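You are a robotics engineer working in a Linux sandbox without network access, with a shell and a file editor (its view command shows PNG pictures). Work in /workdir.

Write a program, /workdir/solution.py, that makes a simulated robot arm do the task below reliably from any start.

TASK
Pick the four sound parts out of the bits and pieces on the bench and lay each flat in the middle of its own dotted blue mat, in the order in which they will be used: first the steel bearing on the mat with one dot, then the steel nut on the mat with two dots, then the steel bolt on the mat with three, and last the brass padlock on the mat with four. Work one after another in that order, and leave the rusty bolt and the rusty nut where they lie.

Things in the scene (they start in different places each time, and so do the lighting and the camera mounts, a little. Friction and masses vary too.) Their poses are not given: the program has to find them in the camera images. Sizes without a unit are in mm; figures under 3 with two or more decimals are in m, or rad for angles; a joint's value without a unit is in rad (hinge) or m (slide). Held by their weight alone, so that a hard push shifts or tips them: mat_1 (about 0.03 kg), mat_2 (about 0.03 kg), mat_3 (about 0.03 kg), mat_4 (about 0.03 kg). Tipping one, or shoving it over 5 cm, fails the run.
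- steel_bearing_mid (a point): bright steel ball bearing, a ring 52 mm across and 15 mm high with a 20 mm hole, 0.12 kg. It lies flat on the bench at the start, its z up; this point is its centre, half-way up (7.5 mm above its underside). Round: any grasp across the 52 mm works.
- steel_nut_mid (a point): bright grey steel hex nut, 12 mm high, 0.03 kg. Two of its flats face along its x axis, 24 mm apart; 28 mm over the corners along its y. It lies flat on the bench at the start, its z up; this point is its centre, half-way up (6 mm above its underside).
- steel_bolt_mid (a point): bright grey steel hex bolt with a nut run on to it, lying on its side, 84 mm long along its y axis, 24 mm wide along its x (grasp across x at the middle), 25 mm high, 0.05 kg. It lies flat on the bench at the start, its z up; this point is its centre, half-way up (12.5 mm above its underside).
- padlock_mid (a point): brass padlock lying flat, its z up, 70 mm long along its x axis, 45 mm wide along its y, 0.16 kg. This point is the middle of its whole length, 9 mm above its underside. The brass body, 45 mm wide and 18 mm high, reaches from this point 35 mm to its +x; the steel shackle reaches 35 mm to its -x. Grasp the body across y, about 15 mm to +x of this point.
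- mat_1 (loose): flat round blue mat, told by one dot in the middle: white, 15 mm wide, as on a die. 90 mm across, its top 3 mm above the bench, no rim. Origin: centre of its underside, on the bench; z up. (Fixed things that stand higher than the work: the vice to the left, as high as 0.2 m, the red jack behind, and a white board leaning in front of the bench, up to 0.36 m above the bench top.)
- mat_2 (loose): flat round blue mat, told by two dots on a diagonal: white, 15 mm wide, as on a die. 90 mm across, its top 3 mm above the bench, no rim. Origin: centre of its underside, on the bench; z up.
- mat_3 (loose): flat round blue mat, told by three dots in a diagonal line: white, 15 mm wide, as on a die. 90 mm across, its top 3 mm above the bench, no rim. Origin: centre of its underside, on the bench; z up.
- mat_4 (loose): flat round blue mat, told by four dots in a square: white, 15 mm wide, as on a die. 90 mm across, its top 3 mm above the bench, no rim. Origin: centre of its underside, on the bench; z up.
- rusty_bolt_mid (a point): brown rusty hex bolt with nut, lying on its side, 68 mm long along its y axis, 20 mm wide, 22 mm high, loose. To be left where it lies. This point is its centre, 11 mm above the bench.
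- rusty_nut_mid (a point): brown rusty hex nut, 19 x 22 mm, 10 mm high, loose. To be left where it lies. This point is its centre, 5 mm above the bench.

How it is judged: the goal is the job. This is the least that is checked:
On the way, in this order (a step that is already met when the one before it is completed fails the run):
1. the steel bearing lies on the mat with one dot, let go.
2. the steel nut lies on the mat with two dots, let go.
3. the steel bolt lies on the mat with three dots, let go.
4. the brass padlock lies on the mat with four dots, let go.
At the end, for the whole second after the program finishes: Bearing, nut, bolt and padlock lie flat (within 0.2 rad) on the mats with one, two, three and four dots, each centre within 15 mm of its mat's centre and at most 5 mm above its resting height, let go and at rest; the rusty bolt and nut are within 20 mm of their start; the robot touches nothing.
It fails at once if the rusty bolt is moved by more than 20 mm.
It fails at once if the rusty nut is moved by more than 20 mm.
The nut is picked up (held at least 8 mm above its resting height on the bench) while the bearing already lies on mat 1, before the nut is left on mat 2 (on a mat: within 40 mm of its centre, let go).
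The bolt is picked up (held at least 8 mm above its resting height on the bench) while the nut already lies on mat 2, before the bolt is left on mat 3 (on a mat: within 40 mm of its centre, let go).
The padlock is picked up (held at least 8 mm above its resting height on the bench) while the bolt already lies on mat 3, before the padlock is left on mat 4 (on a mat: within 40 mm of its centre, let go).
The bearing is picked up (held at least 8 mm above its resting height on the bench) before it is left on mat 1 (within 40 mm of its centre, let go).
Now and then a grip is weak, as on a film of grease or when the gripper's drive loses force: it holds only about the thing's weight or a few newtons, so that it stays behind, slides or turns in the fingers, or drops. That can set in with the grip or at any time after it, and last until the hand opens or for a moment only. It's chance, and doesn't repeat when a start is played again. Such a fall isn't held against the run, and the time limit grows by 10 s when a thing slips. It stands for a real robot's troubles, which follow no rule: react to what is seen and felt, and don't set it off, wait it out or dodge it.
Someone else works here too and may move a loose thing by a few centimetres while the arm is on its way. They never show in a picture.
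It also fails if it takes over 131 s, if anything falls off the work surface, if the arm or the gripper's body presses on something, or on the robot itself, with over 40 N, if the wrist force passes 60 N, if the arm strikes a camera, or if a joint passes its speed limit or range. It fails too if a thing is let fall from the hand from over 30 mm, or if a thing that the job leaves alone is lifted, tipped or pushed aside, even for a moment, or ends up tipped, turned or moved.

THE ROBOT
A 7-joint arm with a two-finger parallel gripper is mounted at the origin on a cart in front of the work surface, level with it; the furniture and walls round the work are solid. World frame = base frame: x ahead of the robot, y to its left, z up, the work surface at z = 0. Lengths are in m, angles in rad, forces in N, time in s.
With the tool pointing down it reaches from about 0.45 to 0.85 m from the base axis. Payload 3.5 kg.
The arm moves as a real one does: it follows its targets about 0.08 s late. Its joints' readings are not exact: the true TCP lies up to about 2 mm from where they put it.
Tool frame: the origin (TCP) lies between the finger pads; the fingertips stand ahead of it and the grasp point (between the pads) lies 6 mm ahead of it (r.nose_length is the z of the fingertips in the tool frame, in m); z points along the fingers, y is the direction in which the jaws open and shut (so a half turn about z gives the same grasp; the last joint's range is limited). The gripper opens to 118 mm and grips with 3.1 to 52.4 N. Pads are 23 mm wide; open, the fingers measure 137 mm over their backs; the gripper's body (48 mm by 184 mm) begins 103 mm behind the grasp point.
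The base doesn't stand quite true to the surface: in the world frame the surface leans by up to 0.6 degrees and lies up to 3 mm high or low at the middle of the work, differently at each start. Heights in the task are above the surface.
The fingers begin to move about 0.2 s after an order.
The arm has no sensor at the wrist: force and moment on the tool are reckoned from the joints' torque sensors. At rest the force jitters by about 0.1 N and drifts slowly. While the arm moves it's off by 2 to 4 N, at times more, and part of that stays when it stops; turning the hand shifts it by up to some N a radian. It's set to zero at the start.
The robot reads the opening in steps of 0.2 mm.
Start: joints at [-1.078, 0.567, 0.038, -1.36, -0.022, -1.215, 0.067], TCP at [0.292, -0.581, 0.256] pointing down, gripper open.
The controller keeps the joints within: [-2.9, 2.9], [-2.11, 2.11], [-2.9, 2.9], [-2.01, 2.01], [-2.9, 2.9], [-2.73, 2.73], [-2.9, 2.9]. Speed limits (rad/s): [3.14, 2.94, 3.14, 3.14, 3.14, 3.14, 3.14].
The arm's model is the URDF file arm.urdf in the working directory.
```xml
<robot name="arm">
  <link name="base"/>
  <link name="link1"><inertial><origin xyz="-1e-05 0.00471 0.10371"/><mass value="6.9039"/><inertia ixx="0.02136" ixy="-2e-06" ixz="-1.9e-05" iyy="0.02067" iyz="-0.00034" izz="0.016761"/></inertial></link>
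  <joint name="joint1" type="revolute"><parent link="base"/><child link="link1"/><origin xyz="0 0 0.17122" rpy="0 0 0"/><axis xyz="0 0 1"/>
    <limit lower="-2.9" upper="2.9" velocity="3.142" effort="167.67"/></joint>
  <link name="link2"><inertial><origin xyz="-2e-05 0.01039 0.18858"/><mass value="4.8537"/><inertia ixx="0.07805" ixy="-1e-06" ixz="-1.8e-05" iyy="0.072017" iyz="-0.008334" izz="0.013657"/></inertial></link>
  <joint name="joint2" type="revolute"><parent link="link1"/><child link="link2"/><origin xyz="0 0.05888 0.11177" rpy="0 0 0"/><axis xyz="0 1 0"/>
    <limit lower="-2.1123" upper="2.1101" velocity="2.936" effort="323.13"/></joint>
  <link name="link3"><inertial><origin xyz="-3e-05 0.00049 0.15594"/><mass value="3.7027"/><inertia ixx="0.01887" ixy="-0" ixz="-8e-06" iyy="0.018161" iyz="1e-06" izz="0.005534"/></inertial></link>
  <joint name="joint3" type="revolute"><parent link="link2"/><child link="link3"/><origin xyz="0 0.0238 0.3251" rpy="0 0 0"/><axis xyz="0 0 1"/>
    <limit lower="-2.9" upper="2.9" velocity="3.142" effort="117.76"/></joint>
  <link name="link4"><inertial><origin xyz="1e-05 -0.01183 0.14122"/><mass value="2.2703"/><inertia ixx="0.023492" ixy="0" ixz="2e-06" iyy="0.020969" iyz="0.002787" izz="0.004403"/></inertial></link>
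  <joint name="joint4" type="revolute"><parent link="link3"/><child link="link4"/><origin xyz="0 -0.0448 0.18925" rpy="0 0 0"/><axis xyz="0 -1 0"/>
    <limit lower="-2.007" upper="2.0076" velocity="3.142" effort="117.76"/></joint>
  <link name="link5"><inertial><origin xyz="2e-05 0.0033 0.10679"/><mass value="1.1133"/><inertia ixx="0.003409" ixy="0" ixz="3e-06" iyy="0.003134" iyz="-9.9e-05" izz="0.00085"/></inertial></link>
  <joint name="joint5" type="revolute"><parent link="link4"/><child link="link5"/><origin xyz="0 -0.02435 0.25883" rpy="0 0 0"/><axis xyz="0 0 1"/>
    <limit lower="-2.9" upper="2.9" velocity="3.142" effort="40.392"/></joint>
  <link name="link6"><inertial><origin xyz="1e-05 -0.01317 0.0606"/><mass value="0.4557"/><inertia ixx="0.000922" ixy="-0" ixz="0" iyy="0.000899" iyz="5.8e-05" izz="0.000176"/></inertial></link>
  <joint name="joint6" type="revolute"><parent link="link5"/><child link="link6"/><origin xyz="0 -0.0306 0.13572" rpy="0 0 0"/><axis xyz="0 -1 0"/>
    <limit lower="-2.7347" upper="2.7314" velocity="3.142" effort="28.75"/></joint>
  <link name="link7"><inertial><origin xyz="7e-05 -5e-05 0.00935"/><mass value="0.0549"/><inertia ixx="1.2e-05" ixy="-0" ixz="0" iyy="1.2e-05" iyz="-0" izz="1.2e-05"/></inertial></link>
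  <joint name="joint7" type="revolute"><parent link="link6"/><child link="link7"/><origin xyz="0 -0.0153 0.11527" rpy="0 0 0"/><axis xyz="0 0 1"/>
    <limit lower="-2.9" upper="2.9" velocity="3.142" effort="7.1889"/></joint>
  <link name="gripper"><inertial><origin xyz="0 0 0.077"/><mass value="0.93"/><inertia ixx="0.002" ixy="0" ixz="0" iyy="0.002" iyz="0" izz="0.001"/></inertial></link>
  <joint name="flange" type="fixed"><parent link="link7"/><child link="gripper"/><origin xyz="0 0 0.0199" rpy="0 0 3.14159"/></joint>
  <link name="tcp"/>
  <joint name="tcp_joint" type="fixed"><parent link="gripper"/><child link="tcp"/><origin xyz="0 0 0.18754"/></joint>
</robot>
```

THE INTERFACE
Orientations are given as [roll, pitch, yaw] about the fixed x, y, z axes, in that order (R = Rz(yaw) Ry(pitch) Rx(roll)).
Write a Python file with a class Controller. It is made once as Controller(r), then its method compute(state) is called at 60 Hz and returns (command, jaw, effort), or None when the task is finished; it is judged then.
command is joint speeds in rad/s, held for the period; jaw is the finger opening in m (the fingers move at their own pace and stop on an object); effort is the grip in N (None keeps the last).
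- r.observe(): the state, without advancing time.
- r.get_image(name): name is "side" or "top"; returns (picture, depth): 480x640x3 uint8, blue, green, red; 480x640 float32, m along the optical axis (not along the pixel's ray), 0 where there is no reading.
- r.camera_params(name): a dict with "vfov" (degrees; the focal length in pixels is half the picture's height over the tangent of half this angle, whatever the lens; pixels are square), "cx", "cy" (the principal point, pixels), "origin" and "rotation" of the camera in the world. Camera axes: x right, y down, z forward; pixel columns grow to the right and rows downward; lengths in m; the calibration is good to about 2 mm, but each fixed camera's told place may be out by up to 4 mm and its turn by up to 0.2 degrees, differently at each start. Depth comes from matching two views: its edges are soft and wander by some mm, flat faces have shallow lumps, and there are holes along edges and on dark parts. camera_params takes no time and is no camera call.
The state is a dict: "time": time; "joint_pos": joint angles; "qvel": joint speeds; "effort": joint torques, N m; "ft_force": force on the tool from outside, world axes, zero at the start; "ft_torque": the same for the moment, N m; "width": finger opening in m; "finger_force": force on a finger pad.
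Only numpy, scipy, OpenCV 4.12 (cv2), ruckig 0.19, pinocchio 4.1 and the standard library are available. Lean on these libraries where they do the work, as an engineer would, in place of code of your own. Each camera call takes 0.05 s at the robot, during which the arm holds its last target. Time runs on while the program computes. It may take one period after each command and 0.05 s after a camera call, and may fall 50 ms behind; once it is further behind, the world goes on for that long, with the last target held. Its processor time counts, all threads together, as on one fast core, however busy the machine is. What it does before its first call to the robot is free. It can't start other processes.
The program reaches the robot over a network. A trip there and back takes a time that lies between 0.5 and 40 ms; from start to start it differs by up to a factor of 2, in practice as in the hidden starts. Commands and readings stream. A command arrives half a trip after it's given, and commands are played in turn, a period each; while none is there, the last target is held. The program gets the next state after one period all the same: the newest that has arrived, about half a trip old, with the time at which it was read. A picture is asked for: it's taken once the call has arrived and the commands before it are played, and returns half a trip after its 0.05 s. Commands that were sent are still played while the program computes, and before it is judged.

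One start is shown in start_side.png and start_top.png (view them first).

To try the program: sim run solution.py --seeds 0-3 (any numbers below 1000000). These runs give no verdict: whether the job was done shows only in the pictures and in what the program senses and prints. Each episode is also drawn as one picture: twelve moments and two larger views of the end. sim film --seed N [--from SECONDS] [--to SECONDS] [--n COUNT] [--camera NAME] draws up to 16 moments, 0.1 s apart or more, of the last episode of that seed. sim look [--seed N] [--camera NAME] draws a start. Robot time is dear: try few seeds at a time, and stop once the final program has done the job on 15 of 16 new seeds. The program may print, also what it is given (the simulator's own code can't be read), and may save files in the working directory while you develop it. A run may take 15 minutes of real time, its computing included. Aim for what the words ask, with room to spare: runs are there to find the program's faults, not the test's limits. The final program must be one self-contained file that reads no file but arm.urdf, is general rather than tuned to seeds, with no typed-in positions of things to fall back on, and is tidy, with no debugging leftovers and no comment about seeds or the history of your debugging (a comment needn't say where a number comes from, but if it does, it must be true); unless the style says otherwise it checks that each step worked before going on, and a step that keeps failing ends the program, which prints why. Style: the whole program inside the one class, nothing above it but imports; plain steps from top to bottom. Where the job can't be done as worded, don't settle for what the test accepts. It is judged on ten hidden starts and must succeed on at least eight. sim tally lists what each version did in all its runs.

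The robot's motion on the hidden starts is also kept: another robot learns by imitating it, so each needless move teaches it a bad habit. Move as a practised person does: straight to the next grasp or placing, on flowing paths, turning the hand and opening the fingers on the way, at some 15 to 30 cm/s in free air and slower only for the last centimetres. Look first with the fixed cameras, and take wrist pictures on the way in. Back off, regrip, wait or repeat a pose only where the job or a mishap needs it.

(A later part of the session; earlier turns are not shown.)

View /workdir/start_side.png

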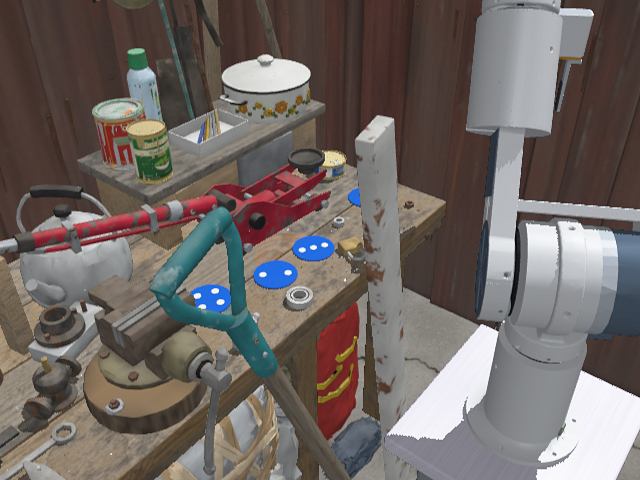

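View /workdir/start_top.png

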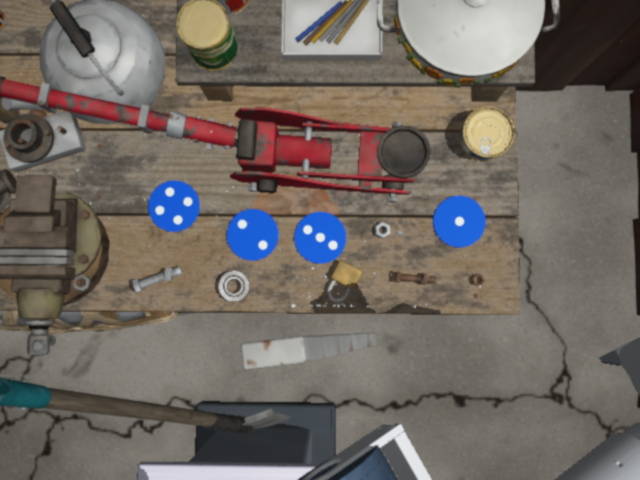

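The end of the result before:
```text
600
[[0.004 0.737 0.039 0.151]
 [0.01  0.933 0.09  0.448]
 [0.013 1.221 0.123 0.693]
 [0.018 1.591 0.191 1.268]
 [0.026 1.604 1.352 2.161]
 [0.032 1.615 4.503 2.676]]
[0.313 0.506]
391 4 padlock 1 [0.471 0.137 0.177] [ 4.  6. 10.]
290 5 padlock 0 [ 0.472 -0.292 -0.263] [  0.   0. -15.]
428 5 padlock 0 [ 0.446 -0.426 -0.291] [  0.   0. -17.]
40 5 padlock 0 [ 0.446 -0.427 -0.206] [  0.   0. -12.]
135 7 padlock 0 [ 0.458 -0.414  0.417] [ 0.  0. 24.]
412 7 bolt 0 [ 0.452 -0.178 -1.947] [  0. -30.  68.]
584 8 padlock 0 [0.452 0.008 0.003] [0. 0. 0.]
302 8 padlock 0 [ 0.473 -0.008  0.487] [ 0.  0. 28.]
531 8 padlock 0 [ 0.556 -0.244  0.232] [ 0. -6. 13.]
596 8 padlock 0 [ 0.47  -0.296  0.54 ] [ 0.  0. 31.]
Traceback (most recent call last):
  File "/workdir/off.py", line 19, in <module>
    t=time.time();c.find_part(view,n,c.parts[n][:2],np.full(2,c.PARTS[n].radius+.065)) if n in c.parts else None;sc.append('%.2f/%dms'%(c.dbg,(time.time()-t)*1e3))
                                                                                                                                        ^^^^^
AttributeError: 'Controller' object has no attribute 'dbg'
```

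```bash
cd /workdir; sed -i 's/c.dbg,/0,/' off.py; python3 off.py v | sed 's/np.int64//g' | grep -e bolt | cut -c14-100 | grep -v '\[ *0\. *0\. '; sim run solution.py --seeds 200-207 | grep -v "is laid"
```

```text
[ 0.468 -0.184  0.008] [  0. -30.  66.] 3.2s cl 12 v 1.6 ['0.10:59'] | turn -15 2.9s cl
[ 0.551 -0.24   0.008] [  0. -24.  56.] 3.6s cl 18 v 1.6 ['0.20:68'] | turn 0 2.2s cl 1
[ 0.549 -0.256  0.009] [ 0. 24. 91.] 2.6s cl 20 v 1.6 ['0.10:58'] | turn 0 3.0s cl 20 v
[ 0.537 -0.238  0.008] [  0. -30.  71.] 3.4s cl 20 v 1.6 ['0.04:7'] | turn -15 3.0s cl 
[ 0.547 -0.246  0.009] [  0. -24. -92.] 3.3s cl 16 v 1.6 ['0.11:73'] | turn -30 2.2s cl
[0.458 0.006 0.005] [ 0.  6. 75.] 2.7s cl 21 v 1.6 ['0.10:75'] | turn 0 2.4s cl 32 v 0.
[ 0.46  -0.422  0.006] [ 0.  6. 91.] 4.0s cl 18 v 0.9 ['0.15:77'] | turn 15 3.1s cl 20 
[ 0.545 -0.24   0.008] [   0.  -24. -101.] 3.3s cl 13 v 1.6 ['0.08:42'] | turn -30 2.2s
[ 0.461 -0.184  0.011] [ 0. 30. 60.] 2.6s cl 15 v 1.5 ['0.11:71'] | turn -30 2.0s cl 15
[ 0.552 -0.241  0.008] [  0. -18. -88.] 2.8s cl 13 v 1.6 ['0.11:68'] | turn -15 2.1s cl
[ 0.473 -0.178  0.004] [  0.   6. -74.] 3.2s cl 28 v 0.8 ['0.17:61'] | turn 30 2.4s cl 
[ 0.46  -0.008  0.007] [  0. -18. -77.] 2.8s cl 19 v 1.6 ['0.12:31'] | turn 0 2.1s cl 1
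[ 0.538 -0.245  0.008] [  0. -18.  59.] 2.9s cl 20 v 1.6 ['0.16:73'] | turn 0 2.1s cl 2
seed 200: ran (33.17 s, 0.6 s of it while the program computed)
  peaks (forces smoothed over 0.04 s; joint_speed as a share of its limit): {'wrist_N': 15.85, 'joint_speed': 0.43}
  printed:
      9.1 s  the bearing is seen 2.6 mm from its mat's centre
     15.4 s  the nut is seen 2.3 mm from its mat's centre
     18.7 s  the grip on the bolt gave way at once: gripping again
     24.4 s  the bolt is seen 2.1 mm from its mat's centre
     31.8 s  the padlock is seen 0.7 mm from its mat's centre
     31.8 s  all four parts are seen in the middle of their mats
seed 201: ran (30.2 s, 0.76 s of it while the program computed)
  peaks (forces smoothed over 0.04 s; joint_speed as a share of its limit): {'wrist_N': 14.13, 'joint_speed': 0.49}
  printed:
     12.5 s  the bearing is seen 2.5 mm from its mat's centre
     14.2 s  the nut is seen 2.5 mm from its mat's centre
     21.6 s  the bolt is seen 4.2 mm from its mat's centre
     28.8 s  the padlock is seen 0.8 mm from its mat's centre
     28.8 s  all four parts are seen in the middle of their mats
seed 202: ran (32.01 s, 0.57 s of it while the program computed)
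  peaks (forces smoothed over 0.04 s; joint_speed as a share of its limit): {'wrist_N': 15.63, 'joint_speed': 0.51}
  printed:
      9.9 s  the bearing is seen 2.8 mm from its mat's centre
     10.6 s  the grip on the nut gave way at once: gripping again
     16.5 s  the nut is seen 3.6 mm from its mat's centre
     28.8 s  the bolt is seen 3.7 mm from its mat's centre
     30.6 s  the padlock is seen 2.2 mm from its mat's centre
     30.6 s  all four parts are seen in the middle of their mats
seed 203: ran (30.37 s, 0.78 s of it while the program computed)
  peaks (forces smoothed over 0.04 s; joint_speed as a share of its limit): {'wrist_N': 21.67, 'joint_speed': 0.5}; upsets: ['steel_bearing was moved 23 mm at 3.0 s']
  printed:
      3.4 s  the bearing has been moved: aiming anew
     13.4 s  the bearing is seen 4.6 mm from its mat's centre
     19.6 s  the nut is seen 4.3 mm from its mat's centre
     24.6 s  the bolt is seen 3.0 mm from its mat's centre
     29.0 s  the padlock is seen 3.4 mm from its mat's centre
     29.0 s  all four parts are seen in the middle of their mats
seed 204: ran (29.22 s, 0.45 s of it while the program computed)
  peaks (forces smoothed over 0.04 s; joint_speed as a share of its limit): {'wrist_N': 18.25, 'joint_speed': 0.51}
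  printed:
      9.8 s  the bearing is seen 2.8 mm from its mat's centre
     14.3 s  the nut is seen 0.4 mm from its mat's centre
     22.7 s  the bolt is seen 4.2 mm from its mat's centre
     27.8 s  the padlock is seen 2.7 mm from its mat's centre
     27.8 s  all four parts are seen in the middle of their mats
seed 205: ran (31.75 s, 1.01 s of it while the program computed)
  peaks (forces smoothed over 0.04 s; joint_speed as a share of its limit): {'wrist_N': 14.96, 'joint_speed': 0.5}; upsets: ['steel_bearing was moved 21 mm at 1.7 s']
  printed:
      1.8 s  the bearing has been moved: aiming anew
     10.9 s  the bearing is seen 1.5 mm from its mat's centre
     17.3 s  the nut is seen 2.2 mm from its mat's centre
     25.4 s  the bolt is seen 2.2 mm from its mat's centre
     30.4 s  the padlock is seen 1.3 mm from its mat's centre
     30.4 s  all four parts are seen in the middle of their mats
seed 206: ran (32.39 s, 0.69 s of it while the program computed)
  peaks (forces smoothed over 0.04 s; joint_speed as a share of its limit): {'wrist_N': 25.26, 'joint_speed': 0.5}; upsets: ['steel_bearing was moved 22 mm at 2.4 s']
  printed:
      3.8 s  a finger met something 9 mm above the bearing's grasp
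     12.3 s  the bearing is seen 3.3 mm from its mat's centre
     19.9 s  the nut is seen 0.8 mm from its mat's centre
     24.5 s  the bolt is seen 1.5 mm from its mat's centre
     31.0 s  the padlock is seen 2.3 mm from its mat's centre
     31.0 s  all four parts are seen in the middle of their mats
seed 207: ran (31.81 s, 0.5 s of it while the program computed)
  peaks (forces smoothed over 0.04 s; joint_speed as a share of its limit): {'wrist_N': 14.6, 'joint_speed': 0.27}; upsets: ['steel_bearing was moved 16 mm at 1.5 s']
  printed:
      1.8 s  the bearing has been moved: aiming anew
     10.9 s  the bearing is seen 1.3 mm from its mat's centre
     15.5 s  the nut is seen 2.0 mm from its mat's centre
     23.2 s  the bolt is seen 2.0 mm from its mat's centre
     30.4 s  the padlock is seen 1.5 mm from its mat's centre
     30.4 s  all four parts are seen in the middle of their mats
seed 200 drawn, picture: /workdir/pics/film_84_200.png
seed 201 drawn, picture: /workdir/pics/film_84_201.png
seed 202 drawn, picture: /workdir/pics/film_84_202.png
seed 203 drawn, picture: /workdir/pics/film_84_203.png
seed 204 drawn, picture: /workdir/pics/film_84_204.png
seed 205 drawn, picture: /workdir/pics/film_84_205.png
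seed 206 drawn, picture: /workdir/pics/film_84_206.png
seed 207 drawn, picture: /workdir/pics/film_84_207.png
8 run
```

```bash
cd /workdir && sim run solution.py --seeds 208-215 | grep -v "is laid"
```

```text
seed 208: ran (29.96 s, 0.47 s of it while the program computed)
  peaks (forces smoothed over 0.04 s; joint_speed as a share of its limit): {'wrist_N': 15.82, 'joint_speed': 0.51}
  printed:
      9.3 s  the bearing is seen 1.8 mm from its mat's centre
     17.8 s  the nut is seen 1.0 mm from its mat's centre
     26.9 s  the bolt is seen 2.3 mm from its mat's centre
     28.6 s  the padlock is seen 0.2 mm from its mat's centre
     28.6 s  all four parts are seen in the middle of their mats
seed 209: ran (33.3 s, 0.83 s of it while the program computed)
  peaks (forces smoothed over 0.04 s; joint_speed as a share of its limit): {'wrist_N': 16.03, 'joint_speed': 0.49}
  printed:
     11.8 s  the bearing is seen 3.9 mm from its mat's centre
     17.5 s  the nut is seen 0.9 mm from its mat's centre
     26.8 s  the bolt is seen 1.8 mm from its mat's centre
     31.9 s  the padlock is seen 0.3 mm from its mat's centre
     31.9 s  all four parts are seen in the middle of their mats
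seed 210: ran (31.82 s, 1.44 s of it while the program computed)
  peaks (forces smoothed over 0.04 s; joint_speed as a share of its limit): {'wrist_N': 15.11, 'joint_speed': 0.47}; upsets: ['steel_bearing was moved 23 mm at 1.2 s']
  printed:
      1.3 s  the bearing has been moved: aiming anew
     11.0 s  the bearing is seen 7.5 mm from its mat's centre
     20.4 s  the nut is seen 1.6 mm from its mat's centre
     22.5 s  the bolt is seen 1.5 mm from its mat's centre
     30.4 s  the padlock is seen 1.4 mm from its mat's centre
     30.4 s  all four parts are seen in the middle of their mats
seed 211: ran (33.97 s, 1.17 s of it while the program computed)
  peaks (forces smoothed over 0.04 s; joint_speed as a share of its limit): {'wrist_N': 19.68, 'joint_speed': 0.5}; upsets: ['steel_bearing was moved 22 mm at 3.2 s']
  printed:
      3.5 s  the bearing has been moved: aiming anew
     12.6 s  the bearing is seen 2.0 mm from its mat's centre
     20.5 s  the nut is seen 1.6 mm from its mat's centre
     25.6 s  the bolt is seen 2.2 mm from its mat's centre
     32.6 s  the padlock is seen 0.3 mm from its mat's centre
     32.6 s  all four parts are seen in the middle of their mats
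seed 212: ran (29.94 s, 0.88 s of it while the program computed)
  peaks (forces smoothed over 0.04 s; joint_speed as a share of its limit): {'wrist_N': 13.69, 'joint_speed': 0.5}
  printed:
      8.5 s  the bearing is seen 1.9 mm from its mat's centre
     19.6 s  the nut is seen 1.7 mm from its mat's centre
     22.8 s  the bolt is seen 2.4 mm from its mat's centre
     28.6 s  the padlock is seen 2.4 mm from its mat's centre
     28.6 s  all four parts are seen in the middle of their mats
seed 213: ran (27.9 s, 0.48 s of it while the program computed)
  peaks (forces smoothed over 0.04 s; joint_speed as a share of its limit): {'wrist_N': 18.47, 'joint_speed': 0.5}
  printed:
     10.1 s  the bearing is seen 2.4 mm from its mat's centre
     17.7 s  the nut is seen 1.2 mm from its mat's centre
     21.9 s  the bolt is seen 3.2 mm from its mat's centre
     26.5 s  the padlock is seen 1.1 mm from its mat's centre
     26.5 s  all four parts are seen in the middle of their mats
seed 214: ran (32.95 s, 1.77 s of it while the program computed)
  peaks (forces smoothed over 0.04 s; joint_speed as a share of its limit): {'wrist_N': 16.84, 'joint_speed': 0.5}; upsets: ['steel_bearing was moved 24 mm at 1.6 s']
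  printed:
      1.8 s  the bearing has been moved: aiming anew
      9.7 s  the bearing is seen 3.3 mm from its mat's centre
      9.7 s  the nut has been moved: aiming anew
     21.3 s  the nut is seen 0.8 mm from its mat's centre
     24.6 s  the bolt is seen 3.4 mm from its mat's centre
     31.6 s  the padlock is seen 0.9 mm from its mat's centre
     31.6 s  all four parts are seen in the middle of their mats
seed 215: ran (29.55 s, 0.26 s of it while the program computed)
  peaks (forces smoothed over 0.04 s; joint_speed as a share of its limit): {'wrist_N': 18.2, 'joint_speed': 0.51}; upsets: ['steel_bearing was moved 25 mm at 1.2 s']
  printed:
      1.5 s  the bearing has been moved: aiming anew
     11.4 s  the bearing is seen 3.3 mm from its mat's centre
     21.9 s  the nut is seen 0.3 mm from its mat's centre
     23.9 s  the bolt is seen 1.0 mm from its mat's centre
     28.2 s  the padlock is seen 0.8 mm from its mat's centre
     28.2 s  all four parts are seen in the middle of their mats
seed 208 drawn, picture: /workdir/pics/film_92_208.png
seed 209 drawn, picture: /workdir/pics/film_92_209.png
seed 210 drawn, picture: /workdir/pics/film_92_210.png
seed 211 drawn, picture: /workdir/pics/film_92_211.png
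seed 212 drawn, picture: /workdir/pics/film_92_212.png
seed 213 drawn, picture: /workdir/pics/film_92_213.png
seed 214 drawn, picture: /workdir/pics/film_92_214.png
seed 215 drawn, picture: /workdir/pics/film_92_215.png
8 run
```

```bash
cd /workdir && python3 -c "
import cv2,numpy as np,glob
fs=sorted(glob.glob('pics/film_84_20*.png'))+sorted(glob.glob('pics/film_92_2*.png'))
print(fs)
for k in range(4):
    t=[]
    for f in fs[4*k:4*k+4]:
        im=cv2.imread(f)[675:1125,0:600].copy()
        im=cv2.resize(im,None,fx=1.4,fy=1.4,interpolation=cv2.INTER_CUBIC)
        cv2.putText(im,f[-7:-4],(10,60),0,1,(0,255,255),2)
        t.append(im)
    cv2.imwrite(f'pics/end{k}.png',np.vstack([np.hstack(t[:2]),np.hstack(t[2:])]))
"; sim tally | tail -15
```

View /workdir/pics/film_92_214.png

```text
['pics/film_84_200.png', 'pics/film_84_201.png', 'pics/film_84_202.png', 'pics/film_84_203.png', 'pics/film_84_204.png', 'pics/film_84_205.png', 'pics/film_84_206.png', 'pics/film_84_207.png', 'pics/film_92_208.png', 'pics/film_92_209.png', 'pics/film_92_210.png', 'pics/film_92_211.png', 'pics/film_92_212.png', 'pics/film_92_213.png', 'pics/film_92_214.png', 'pics/film_92_215.png']
versions 1-1: 24 runs
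version 2, survey.py: 1 runs, on seeds 0; peak wrist force 1 N, highest fall 0 mm, largest shift of a thing to be left alone 0 mm
version 3, dev.py: 2 runs, on seeds 0-1; peak wrist force 0 N, highest fall 0 mm, largest shift of a thing to be left alone 0 mm
version 4, dev.py: 2 runs, on seeds 0-1; peak wrist force 45 N, highest fall 0 mm, largest shift of a thing to be left alone 0 mm
version 5, dev.py: 8 runs, on seeds 0-7; peak wrist force 22 N, highest fall 0 mm, largest shift of a thing to be left alone 0 mm
version 6, dev.py: 8 runs, on seeds 2-3,8-13; peak wrist force 21 N, highest fall 0 mm, largest shift of a thing to be left alone 0 mm
version 7, dev.py: 8 runs, on seeds 2-3,8-9,13-16; peak wrist force 21 N, highest fall 0 mm, largest shift of a thing to be left alone 0 mm
version 8, dev.py: 4 runs, on seeds 0,2,9,16; peak wrist force 18 N, highest fall 0 mm, largest shift of a thing to be left alone 0 mm
version 9, dev.py: 8 runs, on seeds 0,2-5,9,16-17; peak wrist force 22 N, highest fall 0 mm, largest shift of a thing to be left alone 0 mm
version 10, inj.py: 2 runs, on seeds 18-19; peak wrist force 20 N, highest fall 6 mm, largest shift of a thing to be left alone 0 mm
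version 11, solution.py: 8 runs, on seeds 100-107; peak wrist force 24 N, highest fall 0 mm, largest shift of a thing to be left alone 0 mm
version 12, dev.py: 1 runs, on seeds 103; peak wrist force 14 N, highest fall 0 mm, largest shift of a thing to be left alone 0 mm
version 13, solution.py as it stands: 16 runs, on seeds 200-215; peak wrist force 25 N, highest fall 1 mm, largest shift of a thing to be left alone 0 mm
```

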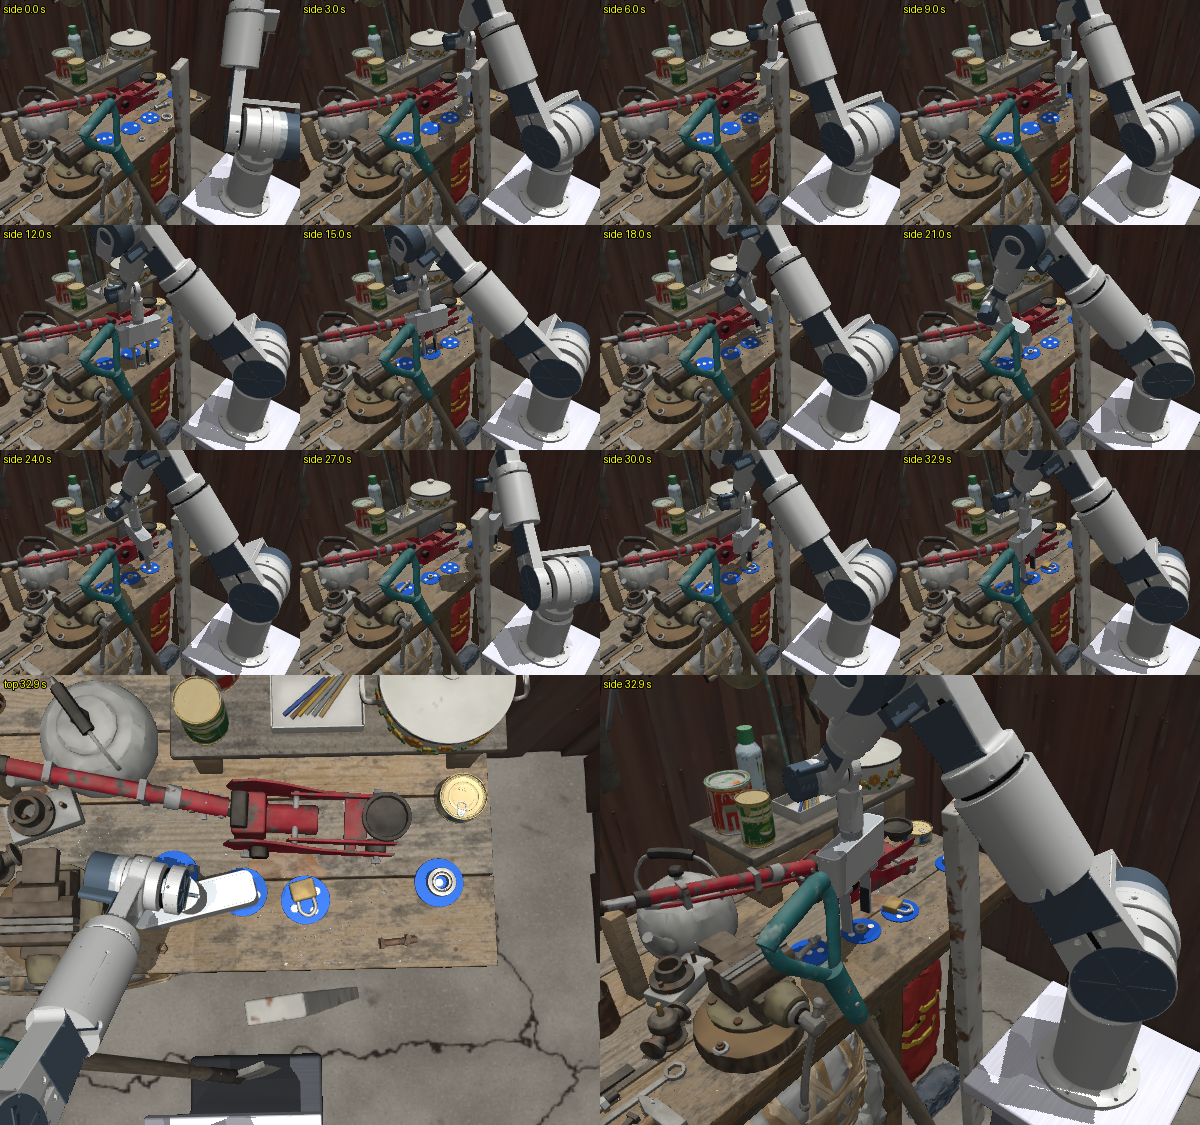

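View /workdir/pics/end0.png

View /workdir/pics/end1.png

View /workdir/pics/end2.png

View /workdir/pics/end3.png

```bash
cd /workdir && cat solution.py | head -450
```

```bash
cd /workdir && cat solution.py | tail -n +451
```

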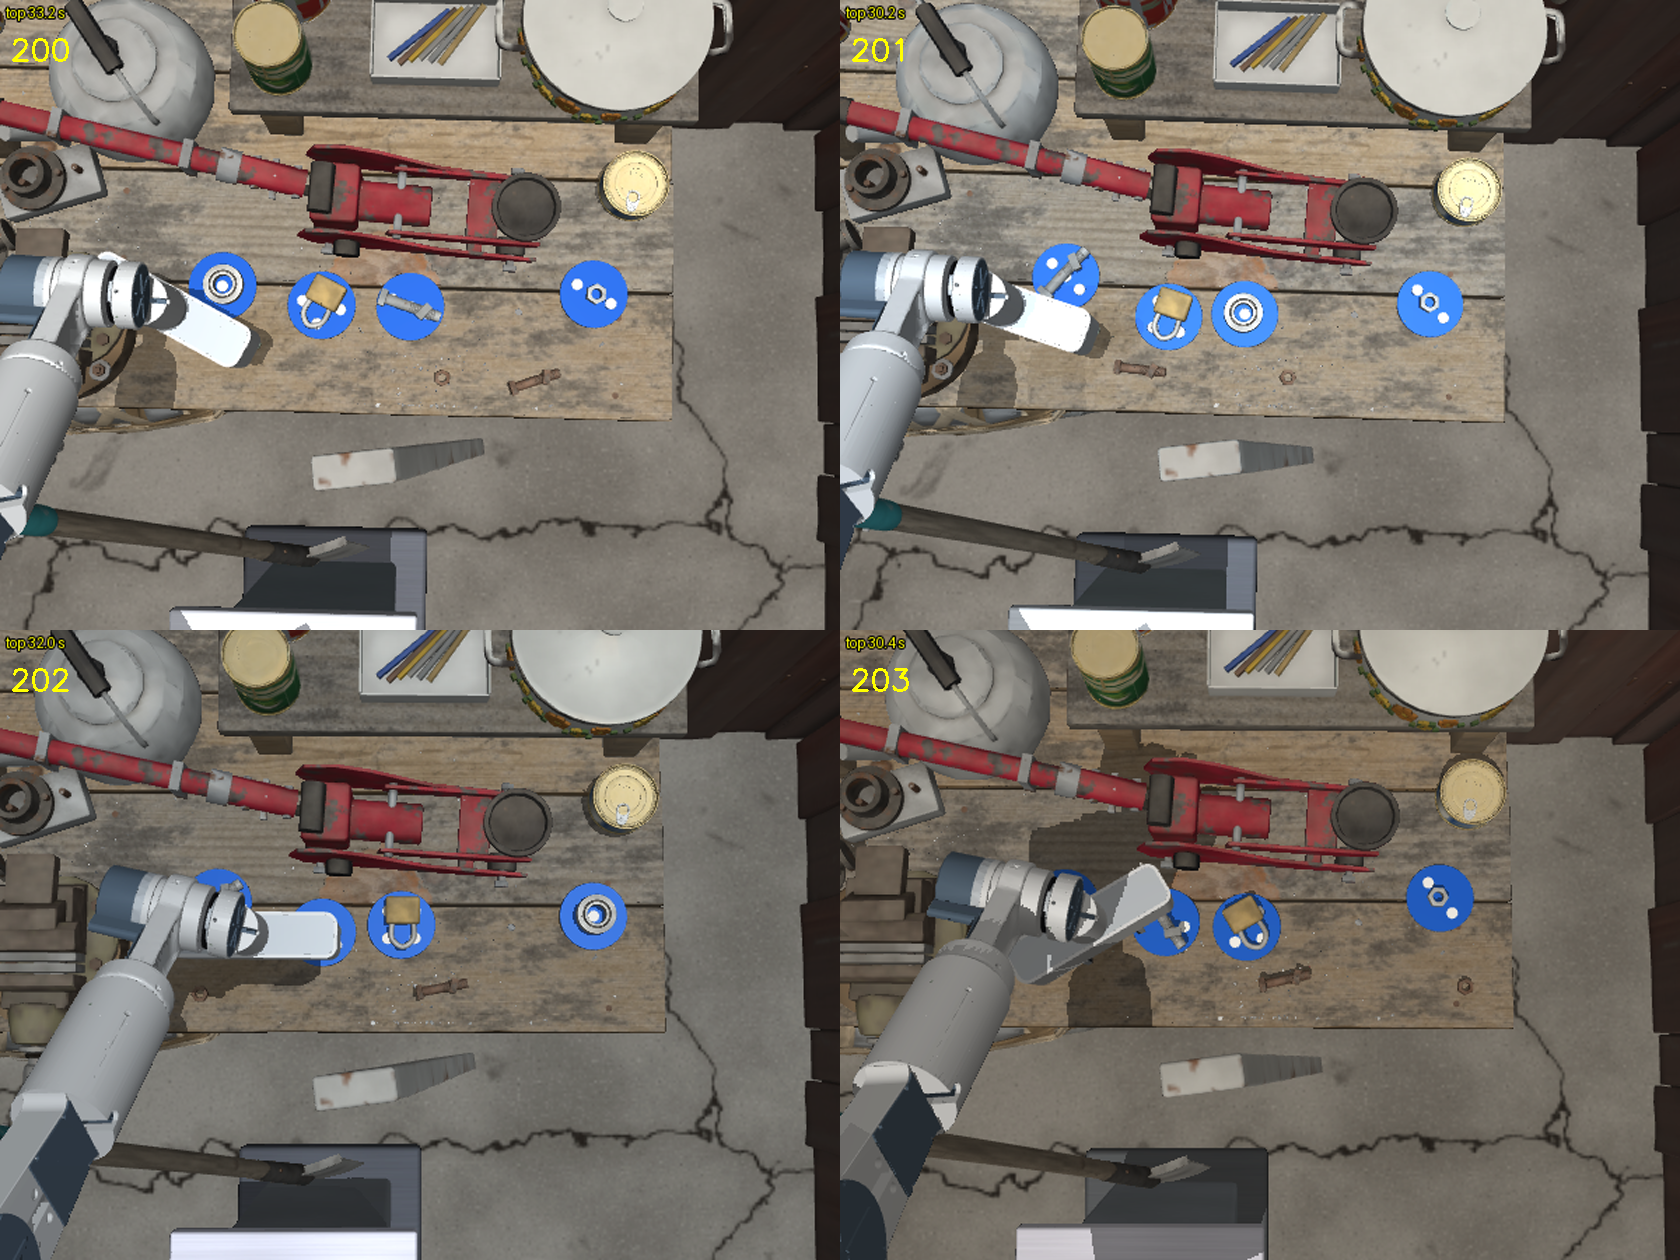

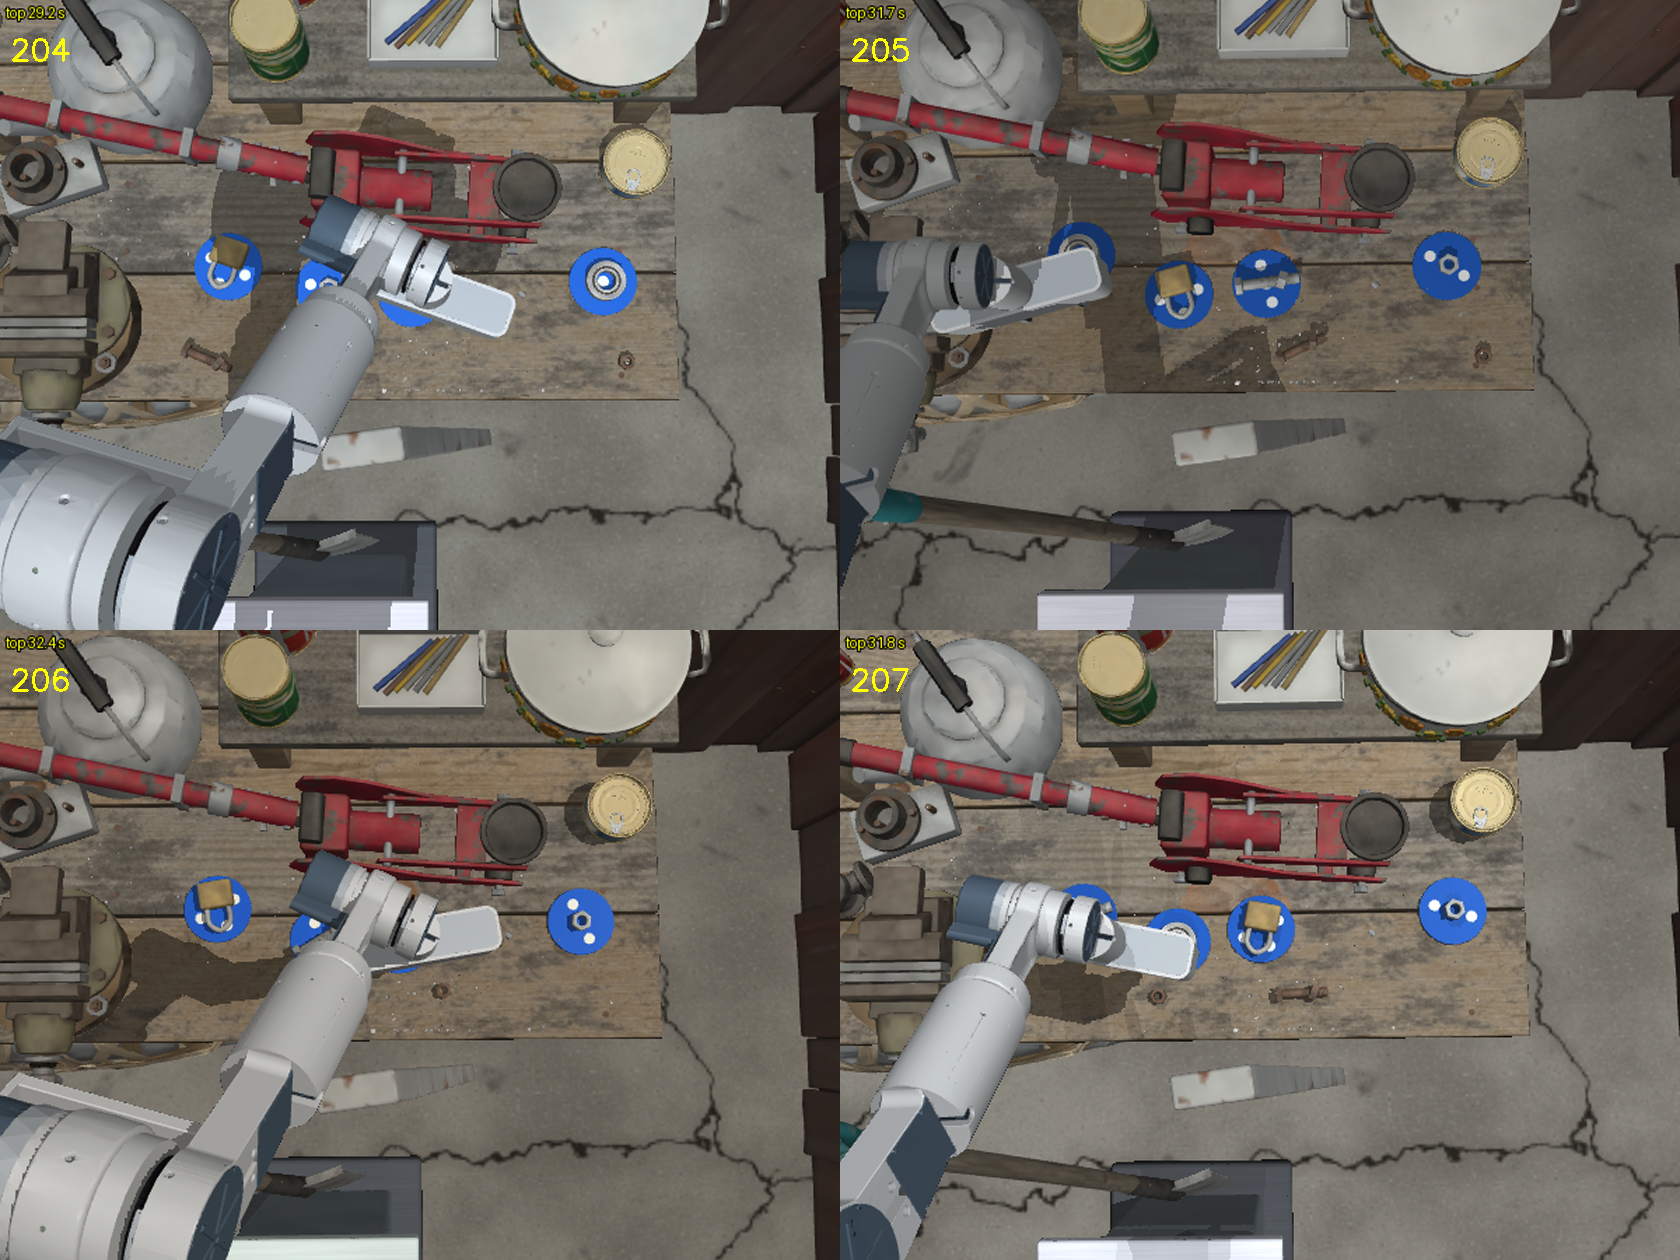

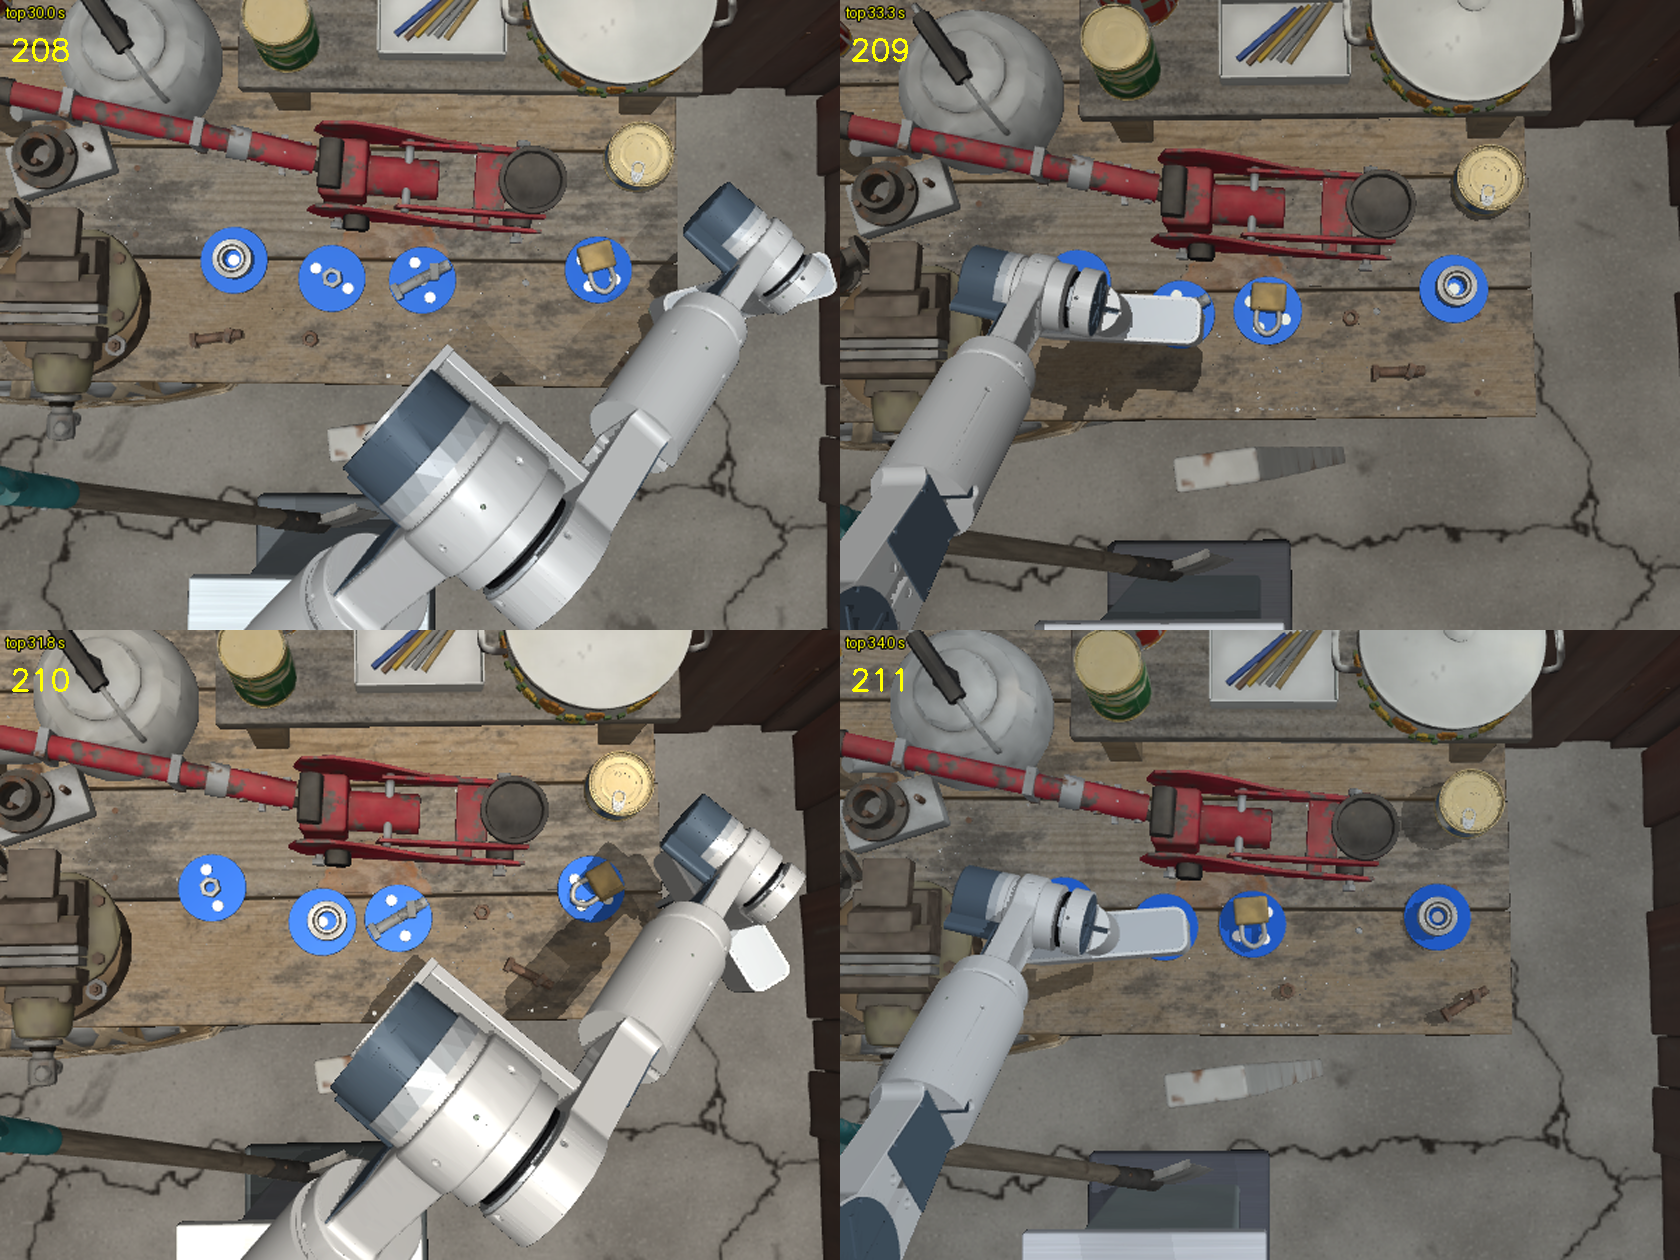

